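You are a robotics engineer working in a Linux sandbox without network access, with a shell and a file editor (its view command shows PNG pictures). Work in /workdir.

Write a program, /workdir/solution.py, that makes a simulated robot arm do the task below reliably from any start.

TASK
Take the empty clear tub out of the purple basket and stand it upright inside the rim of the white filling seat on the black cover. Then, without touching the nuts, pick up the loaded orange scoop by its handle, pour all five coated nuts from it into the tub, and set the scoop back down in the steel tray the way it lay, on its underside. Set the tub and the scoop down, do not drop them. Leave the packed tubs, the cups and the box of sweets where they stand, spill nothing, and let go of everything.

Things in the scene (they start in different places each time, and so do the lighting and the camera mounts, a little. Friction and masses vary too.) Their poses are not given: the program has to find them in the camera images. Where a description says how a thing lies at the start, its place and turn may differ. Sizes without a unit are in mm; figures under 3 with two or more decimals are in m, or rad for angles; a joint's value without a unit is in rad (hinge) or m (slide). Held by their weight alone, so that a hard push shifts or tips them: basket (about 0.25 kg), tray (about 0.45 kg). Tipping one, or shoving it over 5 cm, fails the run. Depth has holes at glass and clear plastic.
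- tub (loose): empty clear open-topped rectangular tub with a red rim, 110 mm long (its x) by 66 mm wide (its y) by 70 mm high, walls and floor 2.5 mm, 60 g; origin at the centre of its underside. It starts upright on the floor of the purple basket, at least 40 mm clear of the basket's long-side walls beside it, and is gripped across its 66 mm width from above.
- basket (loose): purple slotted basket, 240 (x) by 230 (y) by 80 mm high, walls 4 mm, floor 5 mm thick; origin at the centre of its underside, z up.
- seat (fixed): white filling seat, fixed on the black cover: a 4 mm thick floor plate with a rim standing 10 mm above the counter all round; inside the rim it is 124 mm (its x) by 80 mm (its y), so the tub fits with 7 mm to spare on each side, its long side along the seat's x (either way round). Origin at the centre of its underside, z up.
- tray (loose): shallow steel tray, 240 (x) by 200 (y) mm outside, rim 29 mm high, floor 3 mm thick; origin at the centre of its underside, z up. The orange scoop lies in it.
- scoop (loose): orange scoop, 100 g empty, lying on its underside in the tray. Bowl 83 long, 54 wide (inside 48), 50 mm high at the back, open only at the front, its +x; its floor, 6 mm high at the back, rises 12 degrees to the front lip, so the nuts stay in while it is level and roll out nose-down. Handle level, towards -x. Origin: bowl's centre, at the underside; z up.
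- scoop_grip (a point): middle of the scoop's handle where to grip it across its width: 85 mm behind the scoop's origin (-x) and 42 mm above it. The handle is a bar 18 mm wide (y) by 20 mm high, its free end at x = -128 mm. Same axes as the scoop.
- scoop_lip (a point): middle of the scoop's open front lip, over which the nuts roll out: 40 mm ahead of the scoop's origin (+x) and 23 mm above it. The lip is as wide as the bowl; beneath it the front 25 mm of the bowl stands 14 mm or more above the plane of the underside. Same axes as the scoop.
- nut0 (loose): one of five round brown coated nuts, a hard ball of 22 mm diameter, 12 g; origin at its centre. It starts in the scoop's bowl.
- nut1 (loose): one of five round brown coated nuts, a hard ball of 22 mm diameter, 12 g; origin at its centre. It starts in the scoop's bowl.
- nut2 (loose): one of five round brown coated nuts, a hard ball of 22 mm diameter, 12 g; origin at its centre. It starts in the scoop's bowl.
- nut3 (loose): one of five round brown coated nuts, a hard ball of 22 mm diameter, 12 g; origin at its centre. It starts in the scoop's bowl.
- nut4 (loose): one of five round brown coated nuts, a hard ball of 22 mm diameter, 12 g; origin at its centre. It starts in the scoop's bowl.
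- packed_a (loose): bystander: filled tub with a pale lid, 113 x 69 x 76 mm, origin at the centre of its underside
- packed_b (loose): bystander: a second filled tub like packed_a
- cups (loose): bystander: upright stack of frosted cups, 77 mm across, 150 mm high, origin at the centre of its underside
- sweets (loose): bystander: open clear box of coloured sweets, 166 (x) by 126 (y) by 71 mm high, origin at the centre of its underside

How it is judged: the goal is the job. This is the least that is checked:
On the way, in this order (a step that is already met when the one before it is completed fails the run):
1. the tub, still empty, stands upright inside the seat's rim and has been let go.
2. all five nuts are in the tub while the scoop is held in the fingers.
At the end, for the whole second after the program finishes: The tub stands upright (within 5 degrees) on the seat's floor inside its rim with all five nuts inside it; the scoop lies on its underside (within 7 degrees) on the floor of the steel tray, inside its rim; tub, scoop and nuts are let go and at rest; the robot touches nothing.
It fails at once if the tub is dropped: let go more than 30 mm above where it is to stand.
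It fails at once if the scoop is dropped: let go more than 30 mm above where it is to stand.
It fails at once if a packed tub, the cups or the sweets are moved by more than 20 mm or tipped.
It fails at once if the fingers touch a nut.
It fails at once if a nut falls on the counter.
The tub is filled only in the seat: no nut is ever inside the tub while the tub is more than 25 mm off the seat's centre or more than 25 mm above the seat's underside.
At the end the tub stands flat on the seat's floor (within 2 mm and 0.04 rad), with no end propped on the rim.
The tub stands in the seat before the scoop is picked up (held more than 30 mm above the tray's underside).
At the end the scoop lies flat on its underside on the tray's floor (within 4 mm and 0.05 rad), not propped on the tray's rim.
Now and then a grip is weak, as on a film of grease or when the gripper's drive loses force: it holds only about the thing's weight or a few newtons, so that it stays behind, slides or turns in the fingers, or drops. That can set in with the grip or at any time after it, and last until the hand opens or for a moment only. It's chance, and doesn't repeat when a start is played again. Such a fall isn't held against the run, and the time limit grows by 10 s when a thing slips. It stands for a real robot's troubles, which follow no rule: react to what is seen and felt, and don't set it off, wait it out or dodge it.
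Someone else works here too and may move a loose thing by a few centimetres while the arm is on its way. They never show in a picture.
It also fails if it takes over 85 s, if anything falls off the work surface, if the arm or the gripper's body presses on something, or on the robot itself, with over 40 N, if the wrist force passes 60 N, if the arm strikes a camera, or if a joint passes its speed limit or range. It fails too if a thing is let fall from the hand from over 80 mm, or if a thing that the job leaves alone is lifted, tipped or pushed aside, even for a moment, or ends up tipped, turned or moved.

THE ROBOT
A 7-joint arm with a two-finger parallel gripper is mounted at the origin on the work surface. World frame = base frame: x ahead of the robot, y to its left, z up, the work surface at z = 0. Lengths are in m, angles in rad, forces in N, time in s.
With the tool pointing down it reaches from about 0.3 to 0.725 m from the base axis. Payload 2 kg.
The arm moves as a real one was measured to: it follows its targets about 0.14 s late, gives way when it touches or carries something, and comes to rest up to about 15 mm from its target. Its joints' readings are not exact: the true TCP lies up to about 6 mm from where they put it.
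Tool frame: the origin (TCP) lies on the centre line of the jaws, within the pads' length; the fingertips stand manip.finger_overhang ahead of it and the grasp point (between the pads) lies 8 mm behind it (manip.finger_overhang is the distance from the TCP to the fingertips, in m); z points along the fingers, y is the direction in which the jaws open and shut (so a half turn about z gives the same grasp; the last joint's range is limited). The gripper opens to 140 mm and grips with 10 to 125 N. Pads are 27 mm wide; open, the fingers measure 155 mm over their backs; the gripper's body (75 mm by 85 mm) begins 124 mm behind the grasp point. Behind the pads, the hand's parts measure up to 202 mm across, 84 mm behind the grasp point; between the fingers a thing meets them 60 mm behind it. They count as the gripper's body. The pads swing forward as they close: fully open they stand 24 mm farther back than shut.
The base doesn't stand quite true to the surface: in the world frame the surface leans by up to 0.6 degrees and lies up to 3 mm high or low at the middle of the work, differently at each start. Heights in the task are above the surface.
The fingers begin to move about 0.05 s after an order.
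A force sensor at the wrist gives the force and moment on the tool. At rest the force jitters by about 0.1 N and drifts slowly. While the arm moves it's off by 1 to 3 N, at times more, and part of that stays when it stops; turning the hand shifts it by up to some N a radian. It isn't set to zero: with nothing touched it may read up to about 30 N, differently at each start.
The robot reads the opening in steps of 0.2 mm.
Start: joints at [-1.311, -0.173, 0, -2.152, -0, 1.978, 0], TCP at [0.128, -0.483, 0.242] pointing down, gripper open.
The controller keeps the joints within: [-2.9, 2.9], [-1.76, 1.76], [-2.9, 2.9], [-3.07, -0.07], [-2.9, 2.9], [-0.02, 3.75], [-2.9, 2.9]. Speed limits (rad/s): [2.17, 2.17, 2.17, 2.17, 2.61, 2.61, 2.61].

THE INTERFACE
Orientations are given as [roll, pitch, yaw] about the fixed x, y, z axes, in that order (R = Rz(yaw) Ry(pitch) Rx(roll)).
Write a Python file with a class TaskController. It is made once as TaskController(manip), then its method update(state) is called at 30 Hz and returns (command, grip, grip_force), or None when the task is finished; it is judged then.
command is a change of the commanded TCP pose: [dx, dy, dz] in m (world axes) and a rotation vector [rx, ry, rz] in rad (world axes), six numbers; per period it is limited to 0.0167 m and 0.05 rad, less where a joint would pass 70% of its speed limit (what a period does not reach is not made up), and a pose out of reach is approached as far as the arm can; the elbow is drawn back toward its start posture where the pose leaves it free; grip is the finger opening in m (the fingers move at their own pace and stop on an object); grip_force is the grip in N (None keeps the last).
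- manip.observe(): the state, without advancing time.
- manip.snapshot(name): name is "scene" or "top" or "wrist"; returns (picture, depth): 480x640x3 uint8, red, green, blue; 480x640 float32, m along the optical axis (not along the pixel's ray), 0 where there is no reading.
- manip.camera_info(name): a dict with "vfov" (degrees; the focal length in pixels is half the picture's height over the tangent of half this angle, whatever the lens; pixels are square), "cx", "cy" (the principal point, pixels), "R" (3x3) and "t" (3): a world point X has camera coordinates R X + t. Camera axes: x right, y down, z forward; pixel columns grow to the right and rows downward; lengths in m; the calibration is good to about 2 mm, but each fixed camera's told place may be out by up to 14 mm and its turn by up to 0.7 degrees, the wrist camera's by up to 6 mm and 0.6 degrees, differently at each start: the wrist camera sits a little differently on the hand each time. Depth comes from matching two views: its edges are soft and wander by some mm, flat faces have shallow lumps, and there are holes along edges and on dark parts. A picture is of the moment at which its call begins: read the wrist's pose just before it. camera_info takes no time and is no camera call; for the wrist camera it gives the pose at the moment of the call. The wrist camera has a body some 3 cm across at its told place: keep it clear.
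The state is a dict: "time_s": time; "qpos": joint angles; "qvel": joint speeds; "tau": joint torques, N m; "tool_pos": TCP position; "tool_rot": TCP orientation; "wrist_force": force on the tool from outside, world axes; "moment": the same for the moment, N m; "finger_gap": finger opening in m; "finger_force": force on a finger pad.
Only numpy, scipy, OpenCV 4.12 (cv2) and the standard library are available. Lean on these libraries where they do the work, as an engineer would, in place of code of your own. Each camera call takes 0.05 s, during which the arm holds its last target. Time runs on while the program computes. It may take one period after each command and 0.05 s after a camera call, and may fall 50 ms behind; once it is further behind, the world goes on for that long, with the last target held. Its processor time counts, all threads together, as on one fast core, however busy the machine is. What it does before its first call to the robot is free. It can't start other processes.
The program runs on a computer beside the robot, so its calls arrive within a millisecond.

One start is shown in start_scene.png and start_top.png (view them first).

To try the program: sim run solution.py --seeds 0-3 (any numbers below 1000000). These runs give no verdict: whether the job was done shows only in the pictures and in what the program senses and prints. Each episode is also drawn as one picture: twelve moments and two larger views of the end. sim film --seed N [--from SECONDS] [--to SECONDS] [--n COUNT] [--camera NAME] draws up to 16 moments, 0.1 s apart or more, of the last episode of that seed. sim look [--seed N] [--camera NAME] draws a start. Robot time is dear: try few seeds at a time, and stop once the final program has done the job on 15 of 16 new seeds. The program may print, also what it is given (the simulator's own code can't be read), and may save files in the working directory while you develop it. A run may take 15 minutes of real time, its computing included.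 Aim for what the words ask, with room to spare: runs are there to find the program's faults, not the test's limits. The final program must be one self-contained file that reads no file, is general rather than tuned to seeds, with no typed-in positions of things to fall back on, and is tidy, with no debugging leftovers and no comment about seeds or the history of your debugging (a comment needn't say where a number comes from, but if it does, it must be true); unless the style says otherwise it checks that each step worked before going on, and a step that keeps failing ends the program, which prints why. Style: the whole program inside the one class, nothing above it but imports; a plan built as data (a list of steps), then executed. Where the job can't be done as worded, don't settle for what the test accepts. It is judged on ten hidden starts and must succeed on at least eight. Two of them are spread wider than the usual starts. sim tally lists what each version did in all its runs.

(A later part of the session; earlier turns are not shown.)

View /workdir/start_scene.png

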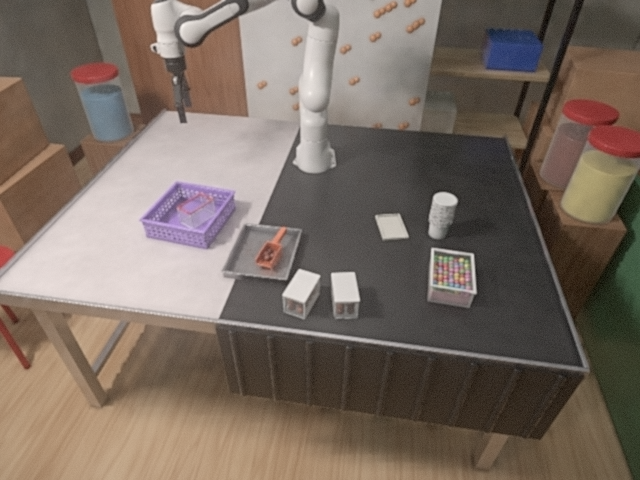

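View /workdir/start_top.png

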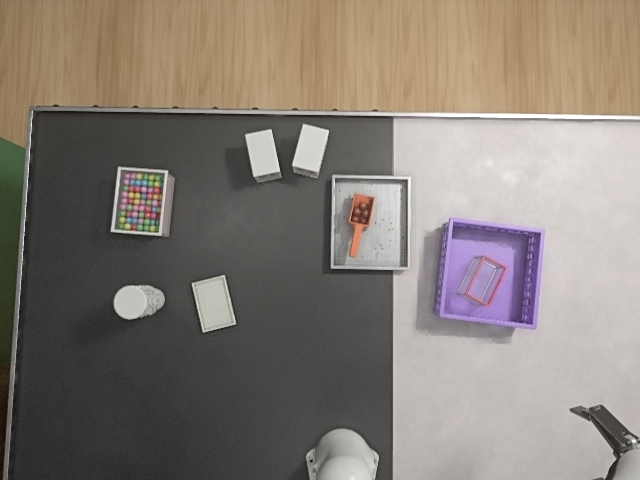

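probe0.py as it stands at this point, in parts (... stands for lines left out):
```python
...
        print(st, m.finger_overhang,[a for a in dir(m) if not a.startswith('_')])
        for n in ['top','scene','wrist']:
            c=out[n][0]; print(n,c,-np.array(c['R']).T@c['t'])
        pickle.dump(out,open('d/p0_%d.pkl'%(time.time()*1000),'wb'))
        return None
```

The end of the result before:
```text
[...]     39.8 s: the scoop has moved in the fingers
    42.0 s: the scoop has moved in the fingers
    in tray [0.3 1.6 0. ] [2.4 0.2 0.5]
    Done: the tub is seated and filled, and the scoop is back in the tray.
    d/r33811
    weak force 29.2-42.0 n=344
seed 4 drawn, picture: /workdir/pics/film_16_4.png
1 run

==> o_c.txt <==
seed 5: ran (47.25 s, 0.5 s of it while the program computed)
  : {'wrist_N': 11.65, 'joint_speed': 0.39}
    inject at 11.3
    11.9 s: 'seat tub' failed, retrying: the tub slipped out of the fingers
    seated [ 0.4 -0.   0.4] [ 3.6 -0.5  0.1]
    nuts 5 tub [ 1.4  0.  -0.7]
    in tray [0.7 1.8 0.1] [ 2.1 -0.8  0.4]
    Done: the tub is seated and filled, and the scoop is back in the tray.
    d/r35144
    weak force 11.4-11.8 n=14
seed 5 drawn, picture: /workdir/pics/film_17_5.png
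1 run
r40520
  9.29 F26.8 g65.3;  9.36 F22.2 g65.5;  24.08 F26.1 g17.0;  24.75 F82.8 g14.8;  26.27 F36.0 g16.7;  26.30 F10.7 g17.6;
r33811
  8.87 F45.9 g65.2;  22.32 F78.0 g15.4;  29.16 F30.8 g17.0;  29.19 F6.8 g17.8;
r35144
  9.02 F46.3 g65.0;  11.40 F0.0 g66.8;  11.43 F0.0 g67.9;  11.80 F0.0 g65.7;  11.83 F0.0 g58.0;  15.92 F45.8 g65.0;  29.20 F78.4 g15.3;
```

```bash
cd /workdir; grep -h 'in hand scoop' d/r40520.txt d/r33811.txt; sed -n 9,22p d/r35144.txt; python3 show.py r33811 27 47; cp m0.png m1.png; cp m.png m2.png; python3 show.py r21397 12.5 17.6; sim film --seed 5 --from 11 --to 18 --n 12
```

View /workdir/m.png

View /workdir/m2.png

```text
25.28 in hand scoop [ 75.4   0.  -48.8   0.   10.2   0. ] -> [ 73.4   0.  -52.9   0.   12.5   0. ]
28.00 in hand scoop [ 75.4   0.  -48.8   0.   10.2   0. ] -> [ 73.9  -0.  -52.8   0.   12.6   0. ]
32.18 in hand scoop [ 75.4   0.  -48.8   0.   10.2   0. ] -> [ 72.    0.  -54.5   0.   14.    0. ]
32.87 in hand scoop [ 75.4   0.  -48.8   0.   10.2   0. ] -> [ 72.2   0.  -54.3   0.   13.7   0. ]
33.97 in hand scoop [ 75.4   0.  -48.8   0.   10.2   0. ] -> [ 72.1  -0.  -54.1   0.   13.7   0. ]
35.70 in hand scoop [ 75.4   0.  -48.8   0.   10.2   0. ] -> [ 72.    0.  -54.4   0.   13.9   0. ]
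37.35 in hand scoop [ 75.4   0.  -48.8   0.   10.2   0. ] -> [ 71.8  -0.  -54.1   0.   13.8   0. ]
38.73 in hand scoop [ 75.4   0.  -48.8   0.   10.2   0. ] -> [ 77.3  -0.  -48.1   0.    8.9   0. ]
23.46 in hand scoop [ 85.2   0.  -35.4   0.    0.1   0. ] -> [ 86.5  -0.  -34.9   0.   -0.2   0. ]
25.94 in hand scoop [ 85.2   0.  -35.4   0.    0.1   0. ] -> [ 85.3   0.  -34.7   0.   -0.2   0. ]
30.36 in hand scoop [ 85.2   0.  -35.4   0.    0.1   0. ] -> [ 84.9  -0.  -36.5   0.    1.1   0. ]
31.04 in hand scoop [ 85.2   0.  -35.4   0.    0.1   0. ] -> [ 84.8  -0.  -36.1   0.    0.8   0. ]
32.36 in hand scoop [ 85.2   0.  -35.4   0.    0.1   0. ] -> [ 84.7  -0.  -36.5   0.    1.1   0. ]
33.86 in hand scoop [ 85.2   0.  -35.4   0.    0.1   0. ] -> [ 46.9   0.  -76.4   0.   33.1   0. ]
36.11 in hand scoop [ 46.9   0.  -76.4   0.   33.1   0. ] -> [ 28.8   0.  -84.4   0.   43.9   0. ]
38.06 in hand scoop [ 28.8   0.  -84.4   0.   43.9   0. ] -> [ 18.8   0.  -87.4   0.   49.7   0. ]
39.84 in hand scoop [ 18.8   0.  -87.4   0.   49.7   0. ] -> [  1.9   0.  -90.3   0.   59.2   0. ]
42.02 in hand scoop [  1.9   0.  -90.3   0.   59.2   0. ] -> [ 51.8  -0.  -73.    0.   28.6   0. ]
9.92   fit tub 6149 [  0.7   0.  -37.9   0.   -0.6   0. ] 0.99 8ms
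9.92 in hand tub [ -0.6   0.  -38.2   0.    0.    0. ] -> [  0.7   0.  -37.9   0.   -0.6   0. ]
12.67   fit tub 4567 [497.1 -75.2  -3.3  -1.2   0.5 179.8] 0.94 63ms
13.95   fit tub 7117 [496.8 -75.8  -2.8   0.6  -0.3  -0.3] 0.96 24ms
15.17   fit tub 10298 [496.5 -75.1  -2.5   0.7  -0.5   0.2] 0.97 23ms
16.82   fit tub 6687 [  0.3  -0.  -37.6   0.   -0.4   0. ] 0.99 12ms
16.82 in hand tub [ -0.4   0.  -38.    0.    0.1   0. ] -> [  0.3  -0.  -37.6   0.   -0.4   0. ]
18.80   fit tub 6031 [  0.2  -0.  -37.7   0.   -0.4   0. ] 0.99 8ms
18.80 in hand tub [  0.3  -0.  -37.6   0.   -0.4   0. ] -> [  0.2  -0.  -37.7   0.   -0.4   0. ]
20.65   fit tub 6275 [  0.3  -0.  -37.7   0.   -0.5   0. ] 0.98 12ms
20.65 in hand tub [  0.2  -0.  -37.7   0.   -0.4   0. ] -> [  0.3  -0.  -37.7   0.   -0.5   0. ]
22.03   fit tub 6359 [  0.3  -0.  -37.7   0.   -0.5   0. ] 0.98 8ms
22.03 in hand tub [  0.3  -0.  -37.7   0.   -0.5   0. ] -> [  0.3  -0.  -37.7   0.   -0.5   0. ]
24.35   fit tub 4365 [505.7 283.4   4.6   0.4  -0.4  -0.5] 0.95 26ms
picture: /workdir/pics/part_0_5.png
```

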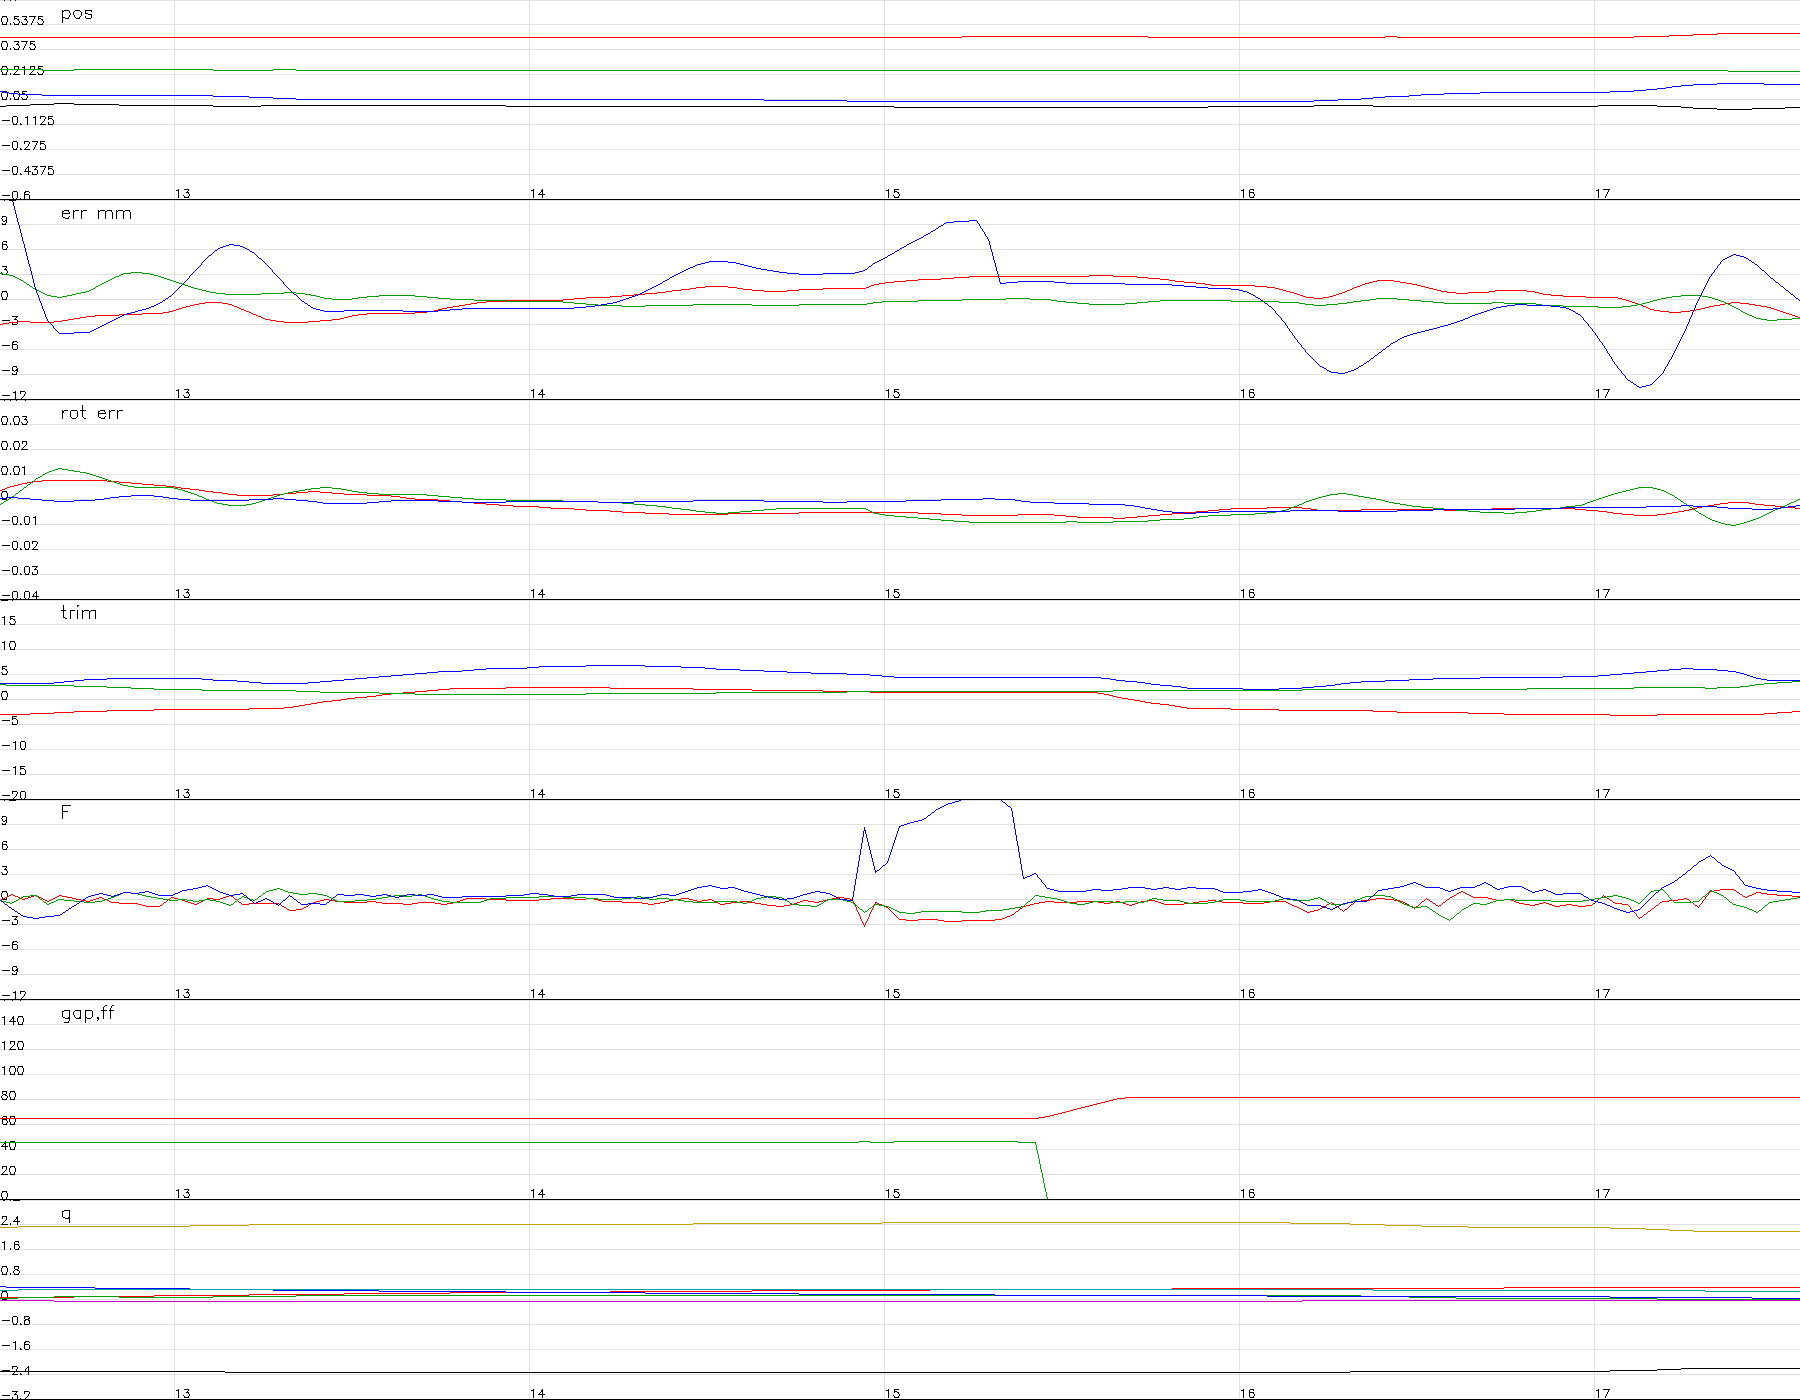

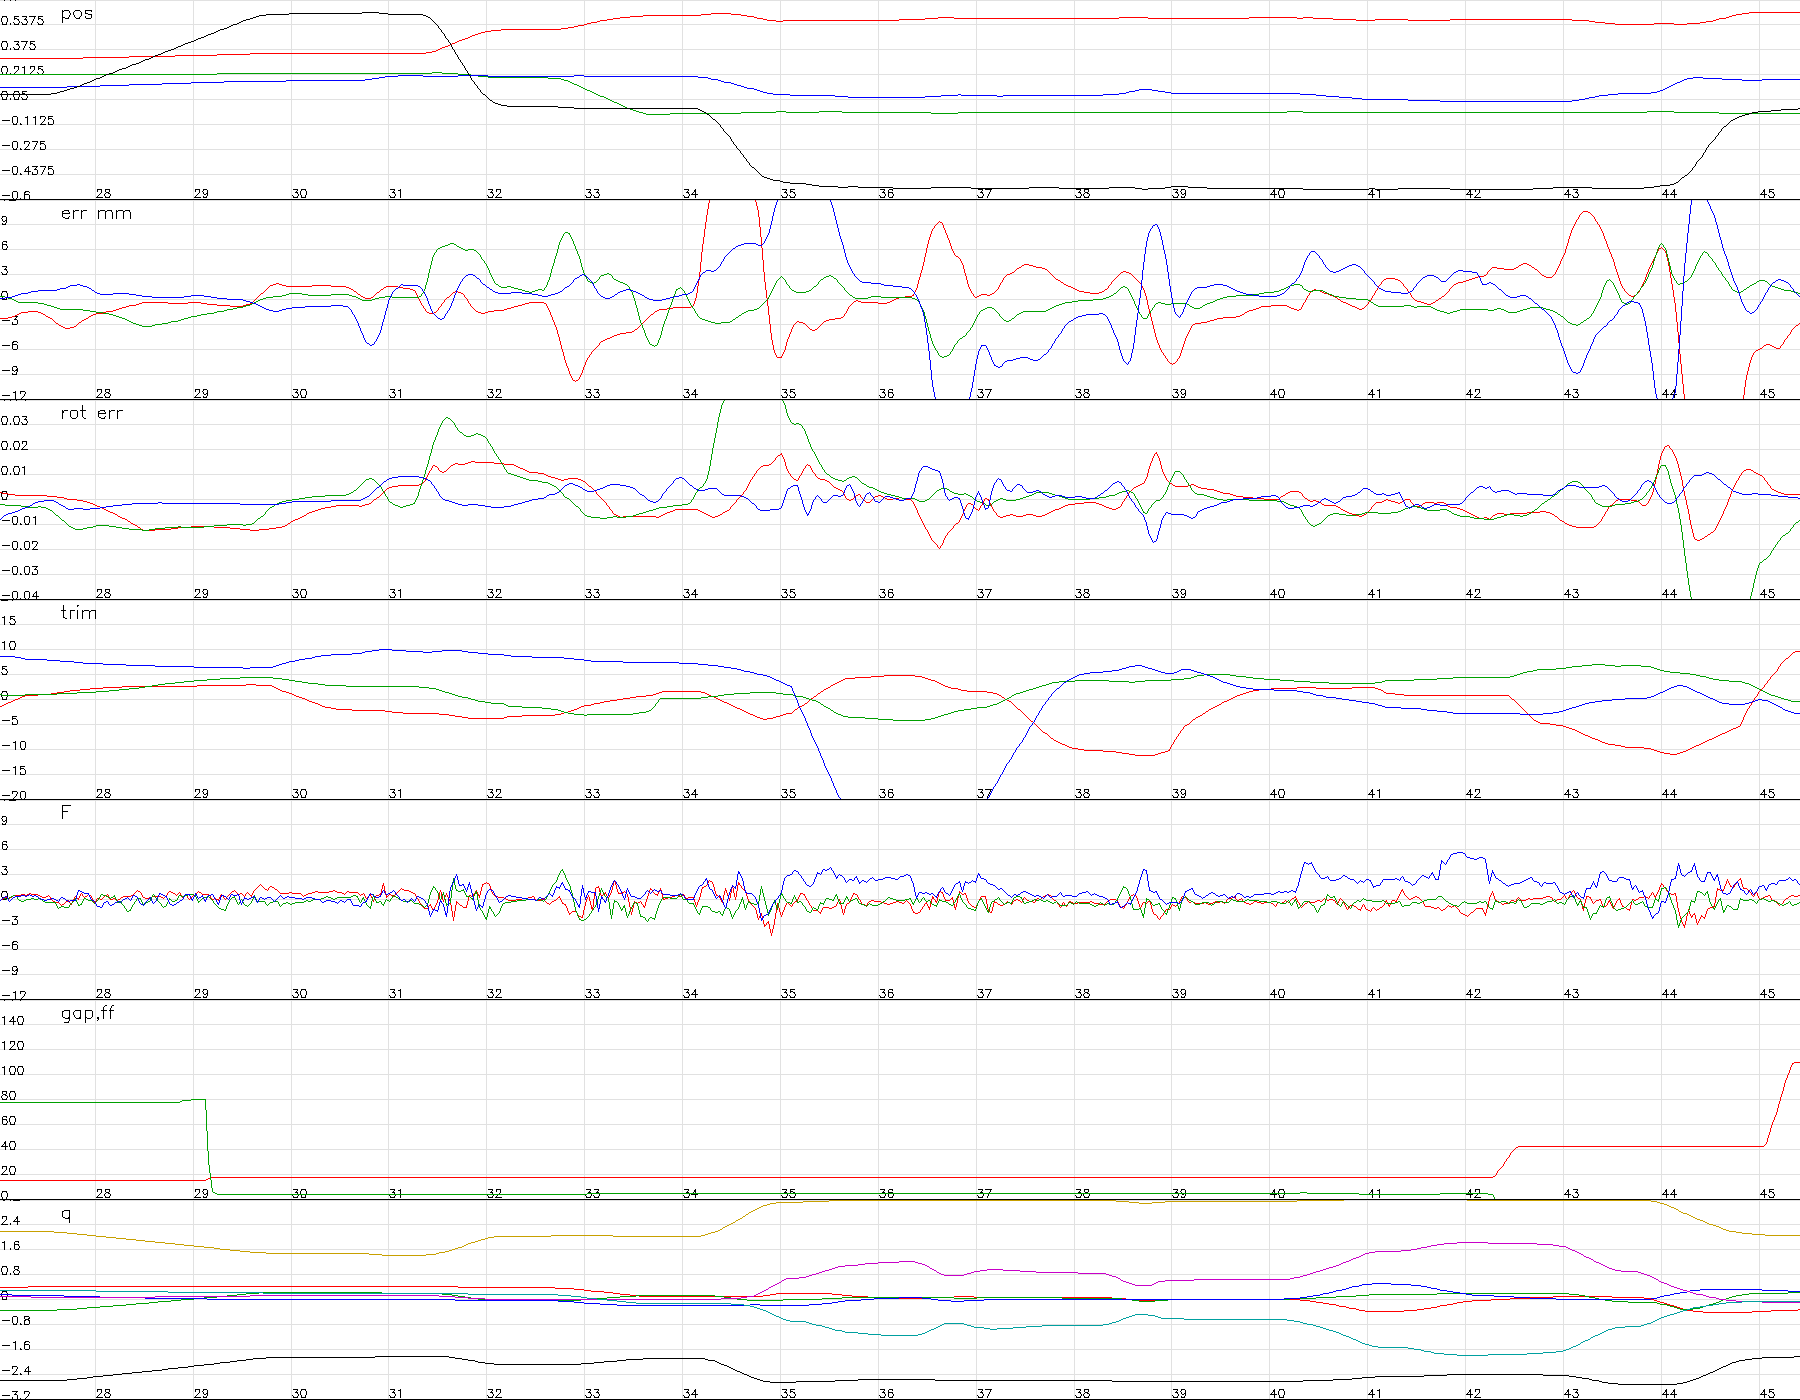

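```bash
cd /workdir; python3 - <<'E'
from ed import *
e=Ed()
e.r("TUB_FORCE, SCOOP_FORCE, LIGHT_FORCE = 45.0, 80.0, 10.0","TUB_FORCE, SCOOP_FORCE = 45.0, 80.0")
e.r("np.radians(-6), np.radians(35)\n","np.radians(-6), np.radians(35)\n    SWING_HEIGHT = 0.225                    # a scoop dangling from a hand this high clears the tubs\n")
e.fn('grip','''
    def grip(self, name, thing, force):
        """Closes on a thing. The jaws centre and square it, leaving its x, z and pitch as seen."""
        self.opening, self.force = 0.0, force
        yield from self.wait(0.6)
        if abs(self.state["finger_gap"] - self.width(name)) > 0.007:
            yield from self.release(self.width(name) + 0.03)
            raise self.Failed(f"the fingers did not close on the {name}'s width")
        x, _, z, _, pitch, _ = self.coordinates(np.linalg.inv(self.hand()) @ self.at_rest(thing))
        self.held, self.in_hand = name, self.pose(x, 0, z, pitch=pitch)
''')
e.r('''"""Lifts a little and checks that the thing came along; lets go of it again if not."""''','''"""Lifts a little and checks that the thing came along, firmly held; puts it back if not."""''')
e.r('''        if self.check_hold():
            yield from self.move(start''','''        if self.check_hold() or self.state["finger_force"] < 0.3 * self.force:
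            yield from self.move(start''')
e.r('f"the {name} slipped as it was lifted"','f"the grip on the {name} was weak"')
e.r('''            if slipped or self.held == "tub":
                self.in_hand = seen''','''            self.in_hand = seen''')
e.fn('lower_to_contact','''
    def lower_to_contact(self, expected):
        """Goes slowly down until the held thing is felt to land, then stops pressing."""
        below = self.raised(self.pose(*self.goal), -expected - 0.012)
        yield from self.move(below, speed=0.025, stop_force=3.0)
        self.goal[2] = max(self.goal[2], self.hand()[2, 3] - 0.002)
        yield from self.wait(0.2, trim=False)
''')
e.r('''        self.goal[2] = max(self.goal[2], self.hand()[2, 3] - 0.002)
        self.force = self.LIGHT_FORCE
        yield from self.wait(0.15, trim=False)
''','')
e.r("            self.force = self.LIGHT_FORCE\n","            self.opening = self.HANDLE_WIDTH - 0.0006       # light enough for the handle to pivot\n")
e.r('''        self.require(not self.check_hold(), "the tub is sliding in the fingers")
''','''        if self.check_hold():
            yield from self.move(self.hand_for(self.raised(target, 0.016)), speed=0.12)
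''')
e.fn('reach_margin','''
    def reach_margin(self, hand):
        """How far a hand pose keeps the arm from folding up, stretching out or a straight wrist.

        The arm is taken as planar, and 1 rad of wrist bend counts as 0.2 m.
        """
        up = hand[:3, 2]
        flange = hand[:3, 3] + self.HAND_LENGTH * up
        outward = np.cross(np.cross(up, [flange[0], flange[1], 0]), up)
        outward /= np.linalg.norm(outward)
        wrist = flange - self.WRIST_OFFSET * outward - [0, 0, self.SHOULDER_HEIGHT]
        span = np.linalg.norm(wrist)
        cosine = (span ** 2 + self.FOREARM ** 2 - self.UPPER_ARM ** 2) / (2 * span * self.FOREARM)
        forearm_rise = np.arcsin(wrist[2] / span) - np.arccos(min(cosine, 1)) - self.FOREARM_CRANK
        bend = np.pi / 2 + forearm_rise - np.arcsin(outward[2])
        return min(span - 0.21, 0.71 - span, 0.2 * (bend - 0.15))
''')
e.r('''    FLIP = np''','''    SHOULDER_HEIGHT, UPPER_ARM, FOREARM, FOREARM_CRANK = 0.333, 0.327, 0.393, 0.212
    WRIST_OFFSET, HAND_LENGTH = 0.088, 0.34
    FLIP = np''')
e.fn('pour','''
    def pour(self):
        if self.poured:
            return
        yield from self.carry(self.pour_pose(self.CARRY_TILT), 0.025, speed=0.22, spin=0.6, blend=0.55)
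        self.check_hold()
        tilts = np.linspace(np.radians(5), self.POUR_TILT, 8)
        ready, *tipping = (self.hand_for(self.pour_pose(tilt)) for tilt in tilts)
        yield from self.move(ready, spin=0.5)
        yield from self.settle(0.002)
        yield from self.move(*tipping, spin=0.25)
        yield from self.wait(0.6)
        rise = max(0.02, self.SWING_HEIGHT - self.goal[2])
        yield from self.move(self.raised(self.pose(*self.goal), rise), speed=0.15)
        self.check_hold()
        past_handle = self.viewpoint(self.seat @ self.pose(0.015, -0.05), self.SWING_HEIGHT)
        yield from self.travel(past_handle, radius=0.15)
        self.check_filling()
        self.poured = True
''')
e.r("self.pose(-0.08), 0.20)","self.pose(-0.08), self.SWING_HEIGHT)")
e.r('''the scoop does not lie flat in the tray")
''','''the scoop does not lie flat in the tray")

    def inspect(self):
        yield from self.travel(self.viewpoint(self.seat, 0.17))
        view = self.check_filling()
        self.require(self.is_seated(self.tub, view), "the tub no longer stands flat in the seat")
''')
e.r('''    def search(self''','''    def check_filling(self):
        """Requires all the nuts to be seen in the tub below the hand; returns the view."""
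        view = self.look("wrist")
        tub = self.find_tub(view, self.tub)
        self.require(tub is not None, "the tub is not where it was put")
        self.tub = tub
        count = self.count_nuts(view)
        self.require(count >= self.NUTS, f"only {count} nuts are seen in the tub")
        return view

    def search(self''')
e.r('''4, "pick scoop"),
        ]''','''4, "pick scoop"),
            self.Step("inspect", self.inspect, 2, "inspect"),
        ]''')
e.fn('pour_pose','''
    def pour_pose(self, tilt):
        """Scoop pose just clear of the tub's rim, with the lip over the tub's nearer half.

        The scoop lies along the tub, or a little askew if its handle would meet something tall.
        """
        seat = self.pose(*self.at_rest(self.tub)[:3, 3], yaw=self.yaw(self.seat))
        return seat @ self.pose(z=self.TUB_SIZE[2] + 0.012, yaw=self.skew) @ self.tipped(tilt, -0.016)

    def free_skew(self):
        """The least turn from the seat's axis that leaves room for the scoop's handle."""
        handle = np.linspace([-0.06, 0, 0], [-0.18, 0, 0], 7)
        for skew in np.radians([0, 15, -15, 30, -30]):
            if self.highest(self.apply(self.seat @ self.pose(yaw=skew), handle)[:, :2], 0.045) < 0.1:
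                return skew
        raise self.Failed("there is no room beside the seat to pour")
''')
e.r("seat = self.pose(*self.at_rest(self.tub)","tub = self.pose(*self.at_rest(self.tub)");e.r("return seat @ self.pose(z=self.TUB","return tub @ self.pose(z=self.TUB")
e.r("        self.seat = seat\n","        self.seat = seat\n        self.skew = self.free_skew()\n")
e.r("        self.poured = False\n","        self.skew = 0.0                     # turn of the pouring scoop from the seat's axis\n        self.poured = False\n")
e.r('''        line = np.linspace(start[:2, 3], target[:2, 3], 30)
        height = max(self.highest(line,''','''        swept = np.r_[np.linspace(start[:2, 3], target[:2, 3], 30),
                      np.linspace(self.goal[:2], self.hand_for(target)[:2, 3], 30)]
        height = max(self.highest(swept,''')
e.r('''            yield from self.move(grasp_of(thing) @ self.pose(z=standoff), speed=0.2)
            yield from self.settle(0.004)
''','''            above = grasp_of(thing) @ self.pose(z=standoff)
            yield from self.move(above, speed=0.2)
            yield from self.settle(0.004)
            self.require(not self.differ(self.hand(), above, 0.012, 0.1), "it is out of reach")
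''')
e.r("        turns = np.c_[np.linalg.norm(legs[:, 3:], axis=1),","        turns = np.c_[np.linalg.norm(legs[:, 3:] * [1.6, 1.6, 1], axis=1),\n                     ")
e.r('''        view = self.look("top")
''','''        view = self.look("scene" if self.failures["survey"] % 2 else "top")
''')
e.r('"survey", self.survey, 3','"survey", self.survey, 4')
e.r("Finds everything roughly from above, and centres the wrist camera on the open jaws.","Centres the wrist camera and finds everything roughly; a retry swaps the fixed cameras.")
e.w()
E
rm d/r*.pic; cat > probe0.py <<'E'
import pickle, time
class TaskController:
    def __init__(s,m): s.m=m
    def update(s,st):
        out={'st':st}
        for n in ['top','scene','wrist']: out[n]=(s.m.camera_info(n),)+tuple(s.m.snapshot(n))
        f='d/p0_%d.pkl'%(time.time()*1e6);print(f);pickle.dump(out,open(f,'wb'))
E
sim run probe0.py --seeds 100-139 > p0.txt; cat > b.py <<'E'
from off import *
import re
ims=[]
for s,f in re.findall(r'seed (\d+): ran.*?(d/p0\S+)',open('p0.txt').read(),re.S):
  o=pickle.load(open(f,'rb'));ims.append(cv2.putText(cv2.resize(o['top'][1][100:440,60:620,::-1],(392,238),interpolation=cv2.INTER_AREA),s,(5,230),0,.6,(0,255,0),2));R=[]
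  for k in (0,1):
    c=TaskController(M(o));c.failures['survey']=k
    try:
        list(c.survey());r=np.array([c.c(x)[[0,1,5]] for x in (c.tub,c.seat,c.scoop,c.tray)]).round().astype(int);R.append(r)
        if k==0:
            c.skew=c.free_skew();c.tub=c.seat;l=c.best_lean()
            print(s,*r,[t.split()[-2] for t in c.txt if 'fit' in t],c.skew,round(l*57.3),np.array([c.reach_margin(p@c.pose(*c.SCOOP_GRIP,pitch=l)) for p in (c.scoop,c.pour_pose(c.CARRY_TILT),c.pour_pose(c.POUR_TILT))]),end=' ')
        else: print('scene',abs(R[0]-r).max(0))
    except c.Failed as w: print(s,k,'FAIL',w)
cv2.imwrite('m.png',np.vstack([np.hstack(ims[i:i+5]) for i in range(0,40,5)]))
E
python3 b.py
```

View /workdir/m.png

```text
100 [ 426 -362  -48] [608 191   2] [518 -45   1] [470 -43   1] ['0.84', '0.72', '0.94'] 0.0 -5 [0.068 0.087 0.064] 100 1 FAIL no filling seat in sight
101 [ 579 -298  -28] [443 337  20] [487  69  -1] [452  82   1] ['0.78', '0.72', '0.88'] 0.0 0 [0.087 0.11  0.118] scene [20  8  1]
102 [ 400 -358  -85] [473 125   5] [524 -71  15] [475 -55   6] ['0.83', '0.79', '0.90'] 0.0 0 [0.095 0.046 0.178] 102 1 FAIL no scoop in sight
103 [ 522 -248  -20] [444 332  23] [569  50   0] [538  83  -5] ['0.81', '0.76', '0.85'] 0.0 0 [0.097 0.109 0.118] 103 1 FAIL no scoop in sight
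104 [ 552 -283  -62] [616 312  14] [610   3   2] [575  19  -1] ['0.85', '0.77', '0.86'] 0.0 -10 [0.048 0.064 0.037] scene [19  7  3]
105 [ 564 -378  -67] [423 198  22] [626 -58  10] [590 -59  -1] ['0.87', '0.74', '0.97'] 0.0 0 [0.109 0.022 0.198] 105 1 FAIL no scoop in sight
106 [ 453 -333   24] [402 208  -9] [625 -72   2] [581 -62  -6] ['0.84', '0.76', '0.92'] 0.0 0 [0.11  0.056 0.232] 106 1 FAIL no scoop in sight
107 [ 473 -420  -20] [543 237  -2] [622  23  19] [590  33   5] ['0.81', '0.74', '0.95'] 0.0 0 [0.109 0.112 0.089] 107 1 FAIL no scoop in sight
108 [ 480 -337  -10] [611 303  14] [526 -82   8] [492 -63  -2] ['0.83', '0.75', '0.93'] 0.0 -10 [0.043 0.063 0.046] scene [16 16  3]
109 [ 368 -263  -29] [419 401  13] [615  35  11] [570  52   4] ['0.84', '0.80', '0.84'] 0.0 0 [0.107 0.115 0.106] 109 1 FAIL no scoop in sight
110 [ 480 -304    8] [399 299   1] [540 -18   0] [500 -34   2] ['0.92', '0.77', '0.92'] 0.0 0 [0.093 0.096 0.189] 110 1 FAIL no scoop in sight
111 [ 427 -311  -59] [432 264  21] [594  23  -4] [558  14   4] ['0.79', '0.72', '0.93'] 0.0 0 [0.102 0.062 0.162] 111 1 FAIL no scoop in sight
112 [ 456 -389   11] [550 325  26] [500 120   3] [470 105   0] ['0.81', '0.72', '0.88'] 0.0 -5 [0.067 0.083 0.059] 112 1 FAIL no scoop in sight
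113 [ 399 -456 -110] [386 402  16] [543 -20  17] [497 -42   2] ['0.87', '0.79', '0.85'] 0.0 0 [0.095 0.114 0.126] 113 1 FAIL no scoop in sight
114 [ 543 -448  -66] [437 252 -11] [481 -92   4] [433 -73   6] ['0.82', '0.75', '0.87'] 0.0 0 [0.087 0.114 0.189] 114 1 FAIL no scoop in sight
115 [ 434 -358  -46] [572 334  -3] [554 114   8] [500  91   2] ['0.81', '0.61', '0.84'] 0.0 -5 [0.067 0.104 0.051] 115 1 FAIL no scoop in sight
116 [ 340 -285   11] [614 293  -4] [618   1 -15] [574   1  -3] ['0.89', '0.76', '0.94'] 0.0 -10 [0.056 0.082 0.053] 116 1 FAIL no scoop in sight
117 [ 525 -399   -8] [535 172   3] [601 -79  -5] [558 -73   4] ['0.76', '0.81', '0.85'] 0.0 0 [0.105 0.11  0.111] 117 1 FAIL no scoop in sight
118 [ 487 -199  -86] [521 320  25] [550 124   8] [514 109   1] ['0.83', '0.68', '0.90'] 0.0 -5 [0.067 0.083 0.086] 118 1 FAIL no scoop in sight
119 [ 489 -349  -88] [432 392  29] [632 -51  13] [603 -35  -2] ['0.86', '0.79', '0.95'] 0.0 0 [0.111 0.109 0.09 ] 119 1 FAIL no scoop in sight
120 [ 534 -398  -10] [625 234  10] [616 -59  12] [582 -35   0] ['0.80', '0.81', '0.92'] 0.0 -10 [0.056 0.06  0.059] 120 1 FAIL no scoop in sight
121 [ 346 -387  -42] [438 282  19] [549  38  -6] [502  45   1] ['0.82', '0.69', '0.84'] 0.0 0 [0.093 0.078 0.15 ] 121 1 FAIL no scoop in sight
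122 [ 541 -323  -18] [594 397  17] [547  89 -12] [512  76   0] ['0.82', '0.73', '0.86'] 0.0 -15 [0.022 0.044 0.042] 122 1 FAIL no scoop in sight
123 [ 477 -358 -122] [533 296   0] [568  -7   6] [520   7   2] ['0.81', '0.74', '0.87'] 0.0 0 [0.098 0.115 0.075] 123 1 FAIL no scoop in sight
124 [ 634 -376   -6] [430 241  -5] [660 -27 -13] [619 -38   0] ['0.84', '0.79', '0.95'] 0.0 0 [0.116 0.086 0.191] 124 1 FAIL no scoop in sight
125 [ 525 -291   23] [474 322  22] [533  32   6] [496  67  -5] ['0.86', '0.72', '0.86'] 0.0 0 [0.094 0.109 0.099] 125 1 FAIL no scoop in sight
126 [ 582 -310  -62] [539 289  -6] [648 -57   4] [619 -68  -2] ['0.86', '0.72', '0.94'] 0.0 -5 [0.089 0.101 0.1  ] 126 1 FAIL no scoop in sight
127 [ 390 -386  -61] [479 250  -3] [482 -32  12] [444 -26  -3] ['0.81', '0.75', '0.88'] 0.0 0 [0.091 0.115 0.144] 127 1 FAIL no scoop in sight
128 [ 530 -434  -29] [452 270   5] [515 -94 -14] [464 -69  -2] ['0.81', '0.81', '0.91'] 0.0 0 [0.09  0.1   0.152] 128 1 FAIL no scoop in sight
129 [ 381 -461   -7] [626 199  33] [511 -90  11] [467 -85   3] ['0.88', '0.80', '0.94'] 0.0 -5 [0.068 0.088 0.045] 129 1 FAIL no scoop in sight
130 [ 580 -384   -6] [432 278  24] [630 -49  10] [594 -41   1] ['0.78', '0.74', '0.93'] 0.0 0 [0.113 0.067 0.155] scene [21  5  3]
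131 [ 477 -267   36] [494 309  21] [608  52 -13] [568  75  -5] ['0.77', '0.77', '0.92'] 0.0 0 [0.105 0.108 0.09 ] 131 1 FAIL no scoop in sight
132 [ 389 -311  -54] [562 232  33] [589 -68 -14] [545 -50  -3] ['0.76', '0.76', '0.95'] 0.0 -5 [0.073 0.084 0.09 ] 132 1 FAIL no scoop in sight
133 [ 626 -294  -30] [539 390  20] [642  39   3] [599  64   0] ['0.78', '0.69', '0.87'] 0.0 -10 [0.056 0.064 0.062] 133 1 FAIL no scoop in sight
134 [ 511 -209   45] [458 308   5] [618  34  -5] [586  48  -4] ['0.85', '0.74', '0.79'] 0.0 0 [0.106 0.114 0.131] 134 1 FAIL no scoop in sight
135 [ 523 -334  -91] [481 324  -4] [623  93   7] [575  89  -2] ['0.82', '0.76', '0.91'] 0.0 0 [0.109 0.118 0.113] 135 1 FAIL no scoop in sight
136 [ 572 -341  -48] [377 315  -4] [653  33  -3] [612  46   2] ['0.78', '0.77', '0.92'] 0.0 0 [0.118 0.11  0.205] 136 1 FAIL no scoop in sight
137 [ 549 -347   20] [461 322  25] [578  31   3] [536  46  -2] ['0.86', '0.71', '0.86'] 0.0 0 [0.1   0.109 0.108] 137 1 FAIL no scoop in sight
138 [ 463 -355   30] [505 254   0] [498  96   8] [464  74  -3] ['0.80', '0.62', '0.88'] 0.0 0 [0.087 0.113 0.116] 138 1 FAIL no scoop in sight
139 [ 566 -348  -14] [547 323  -6] [508 110  -3] [463  82  -3] ['0.81', '0.71', '0.81'] 0.0 -5 [0.065 0.104 0.079] 139 1 FAIL no scoop in sight
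```

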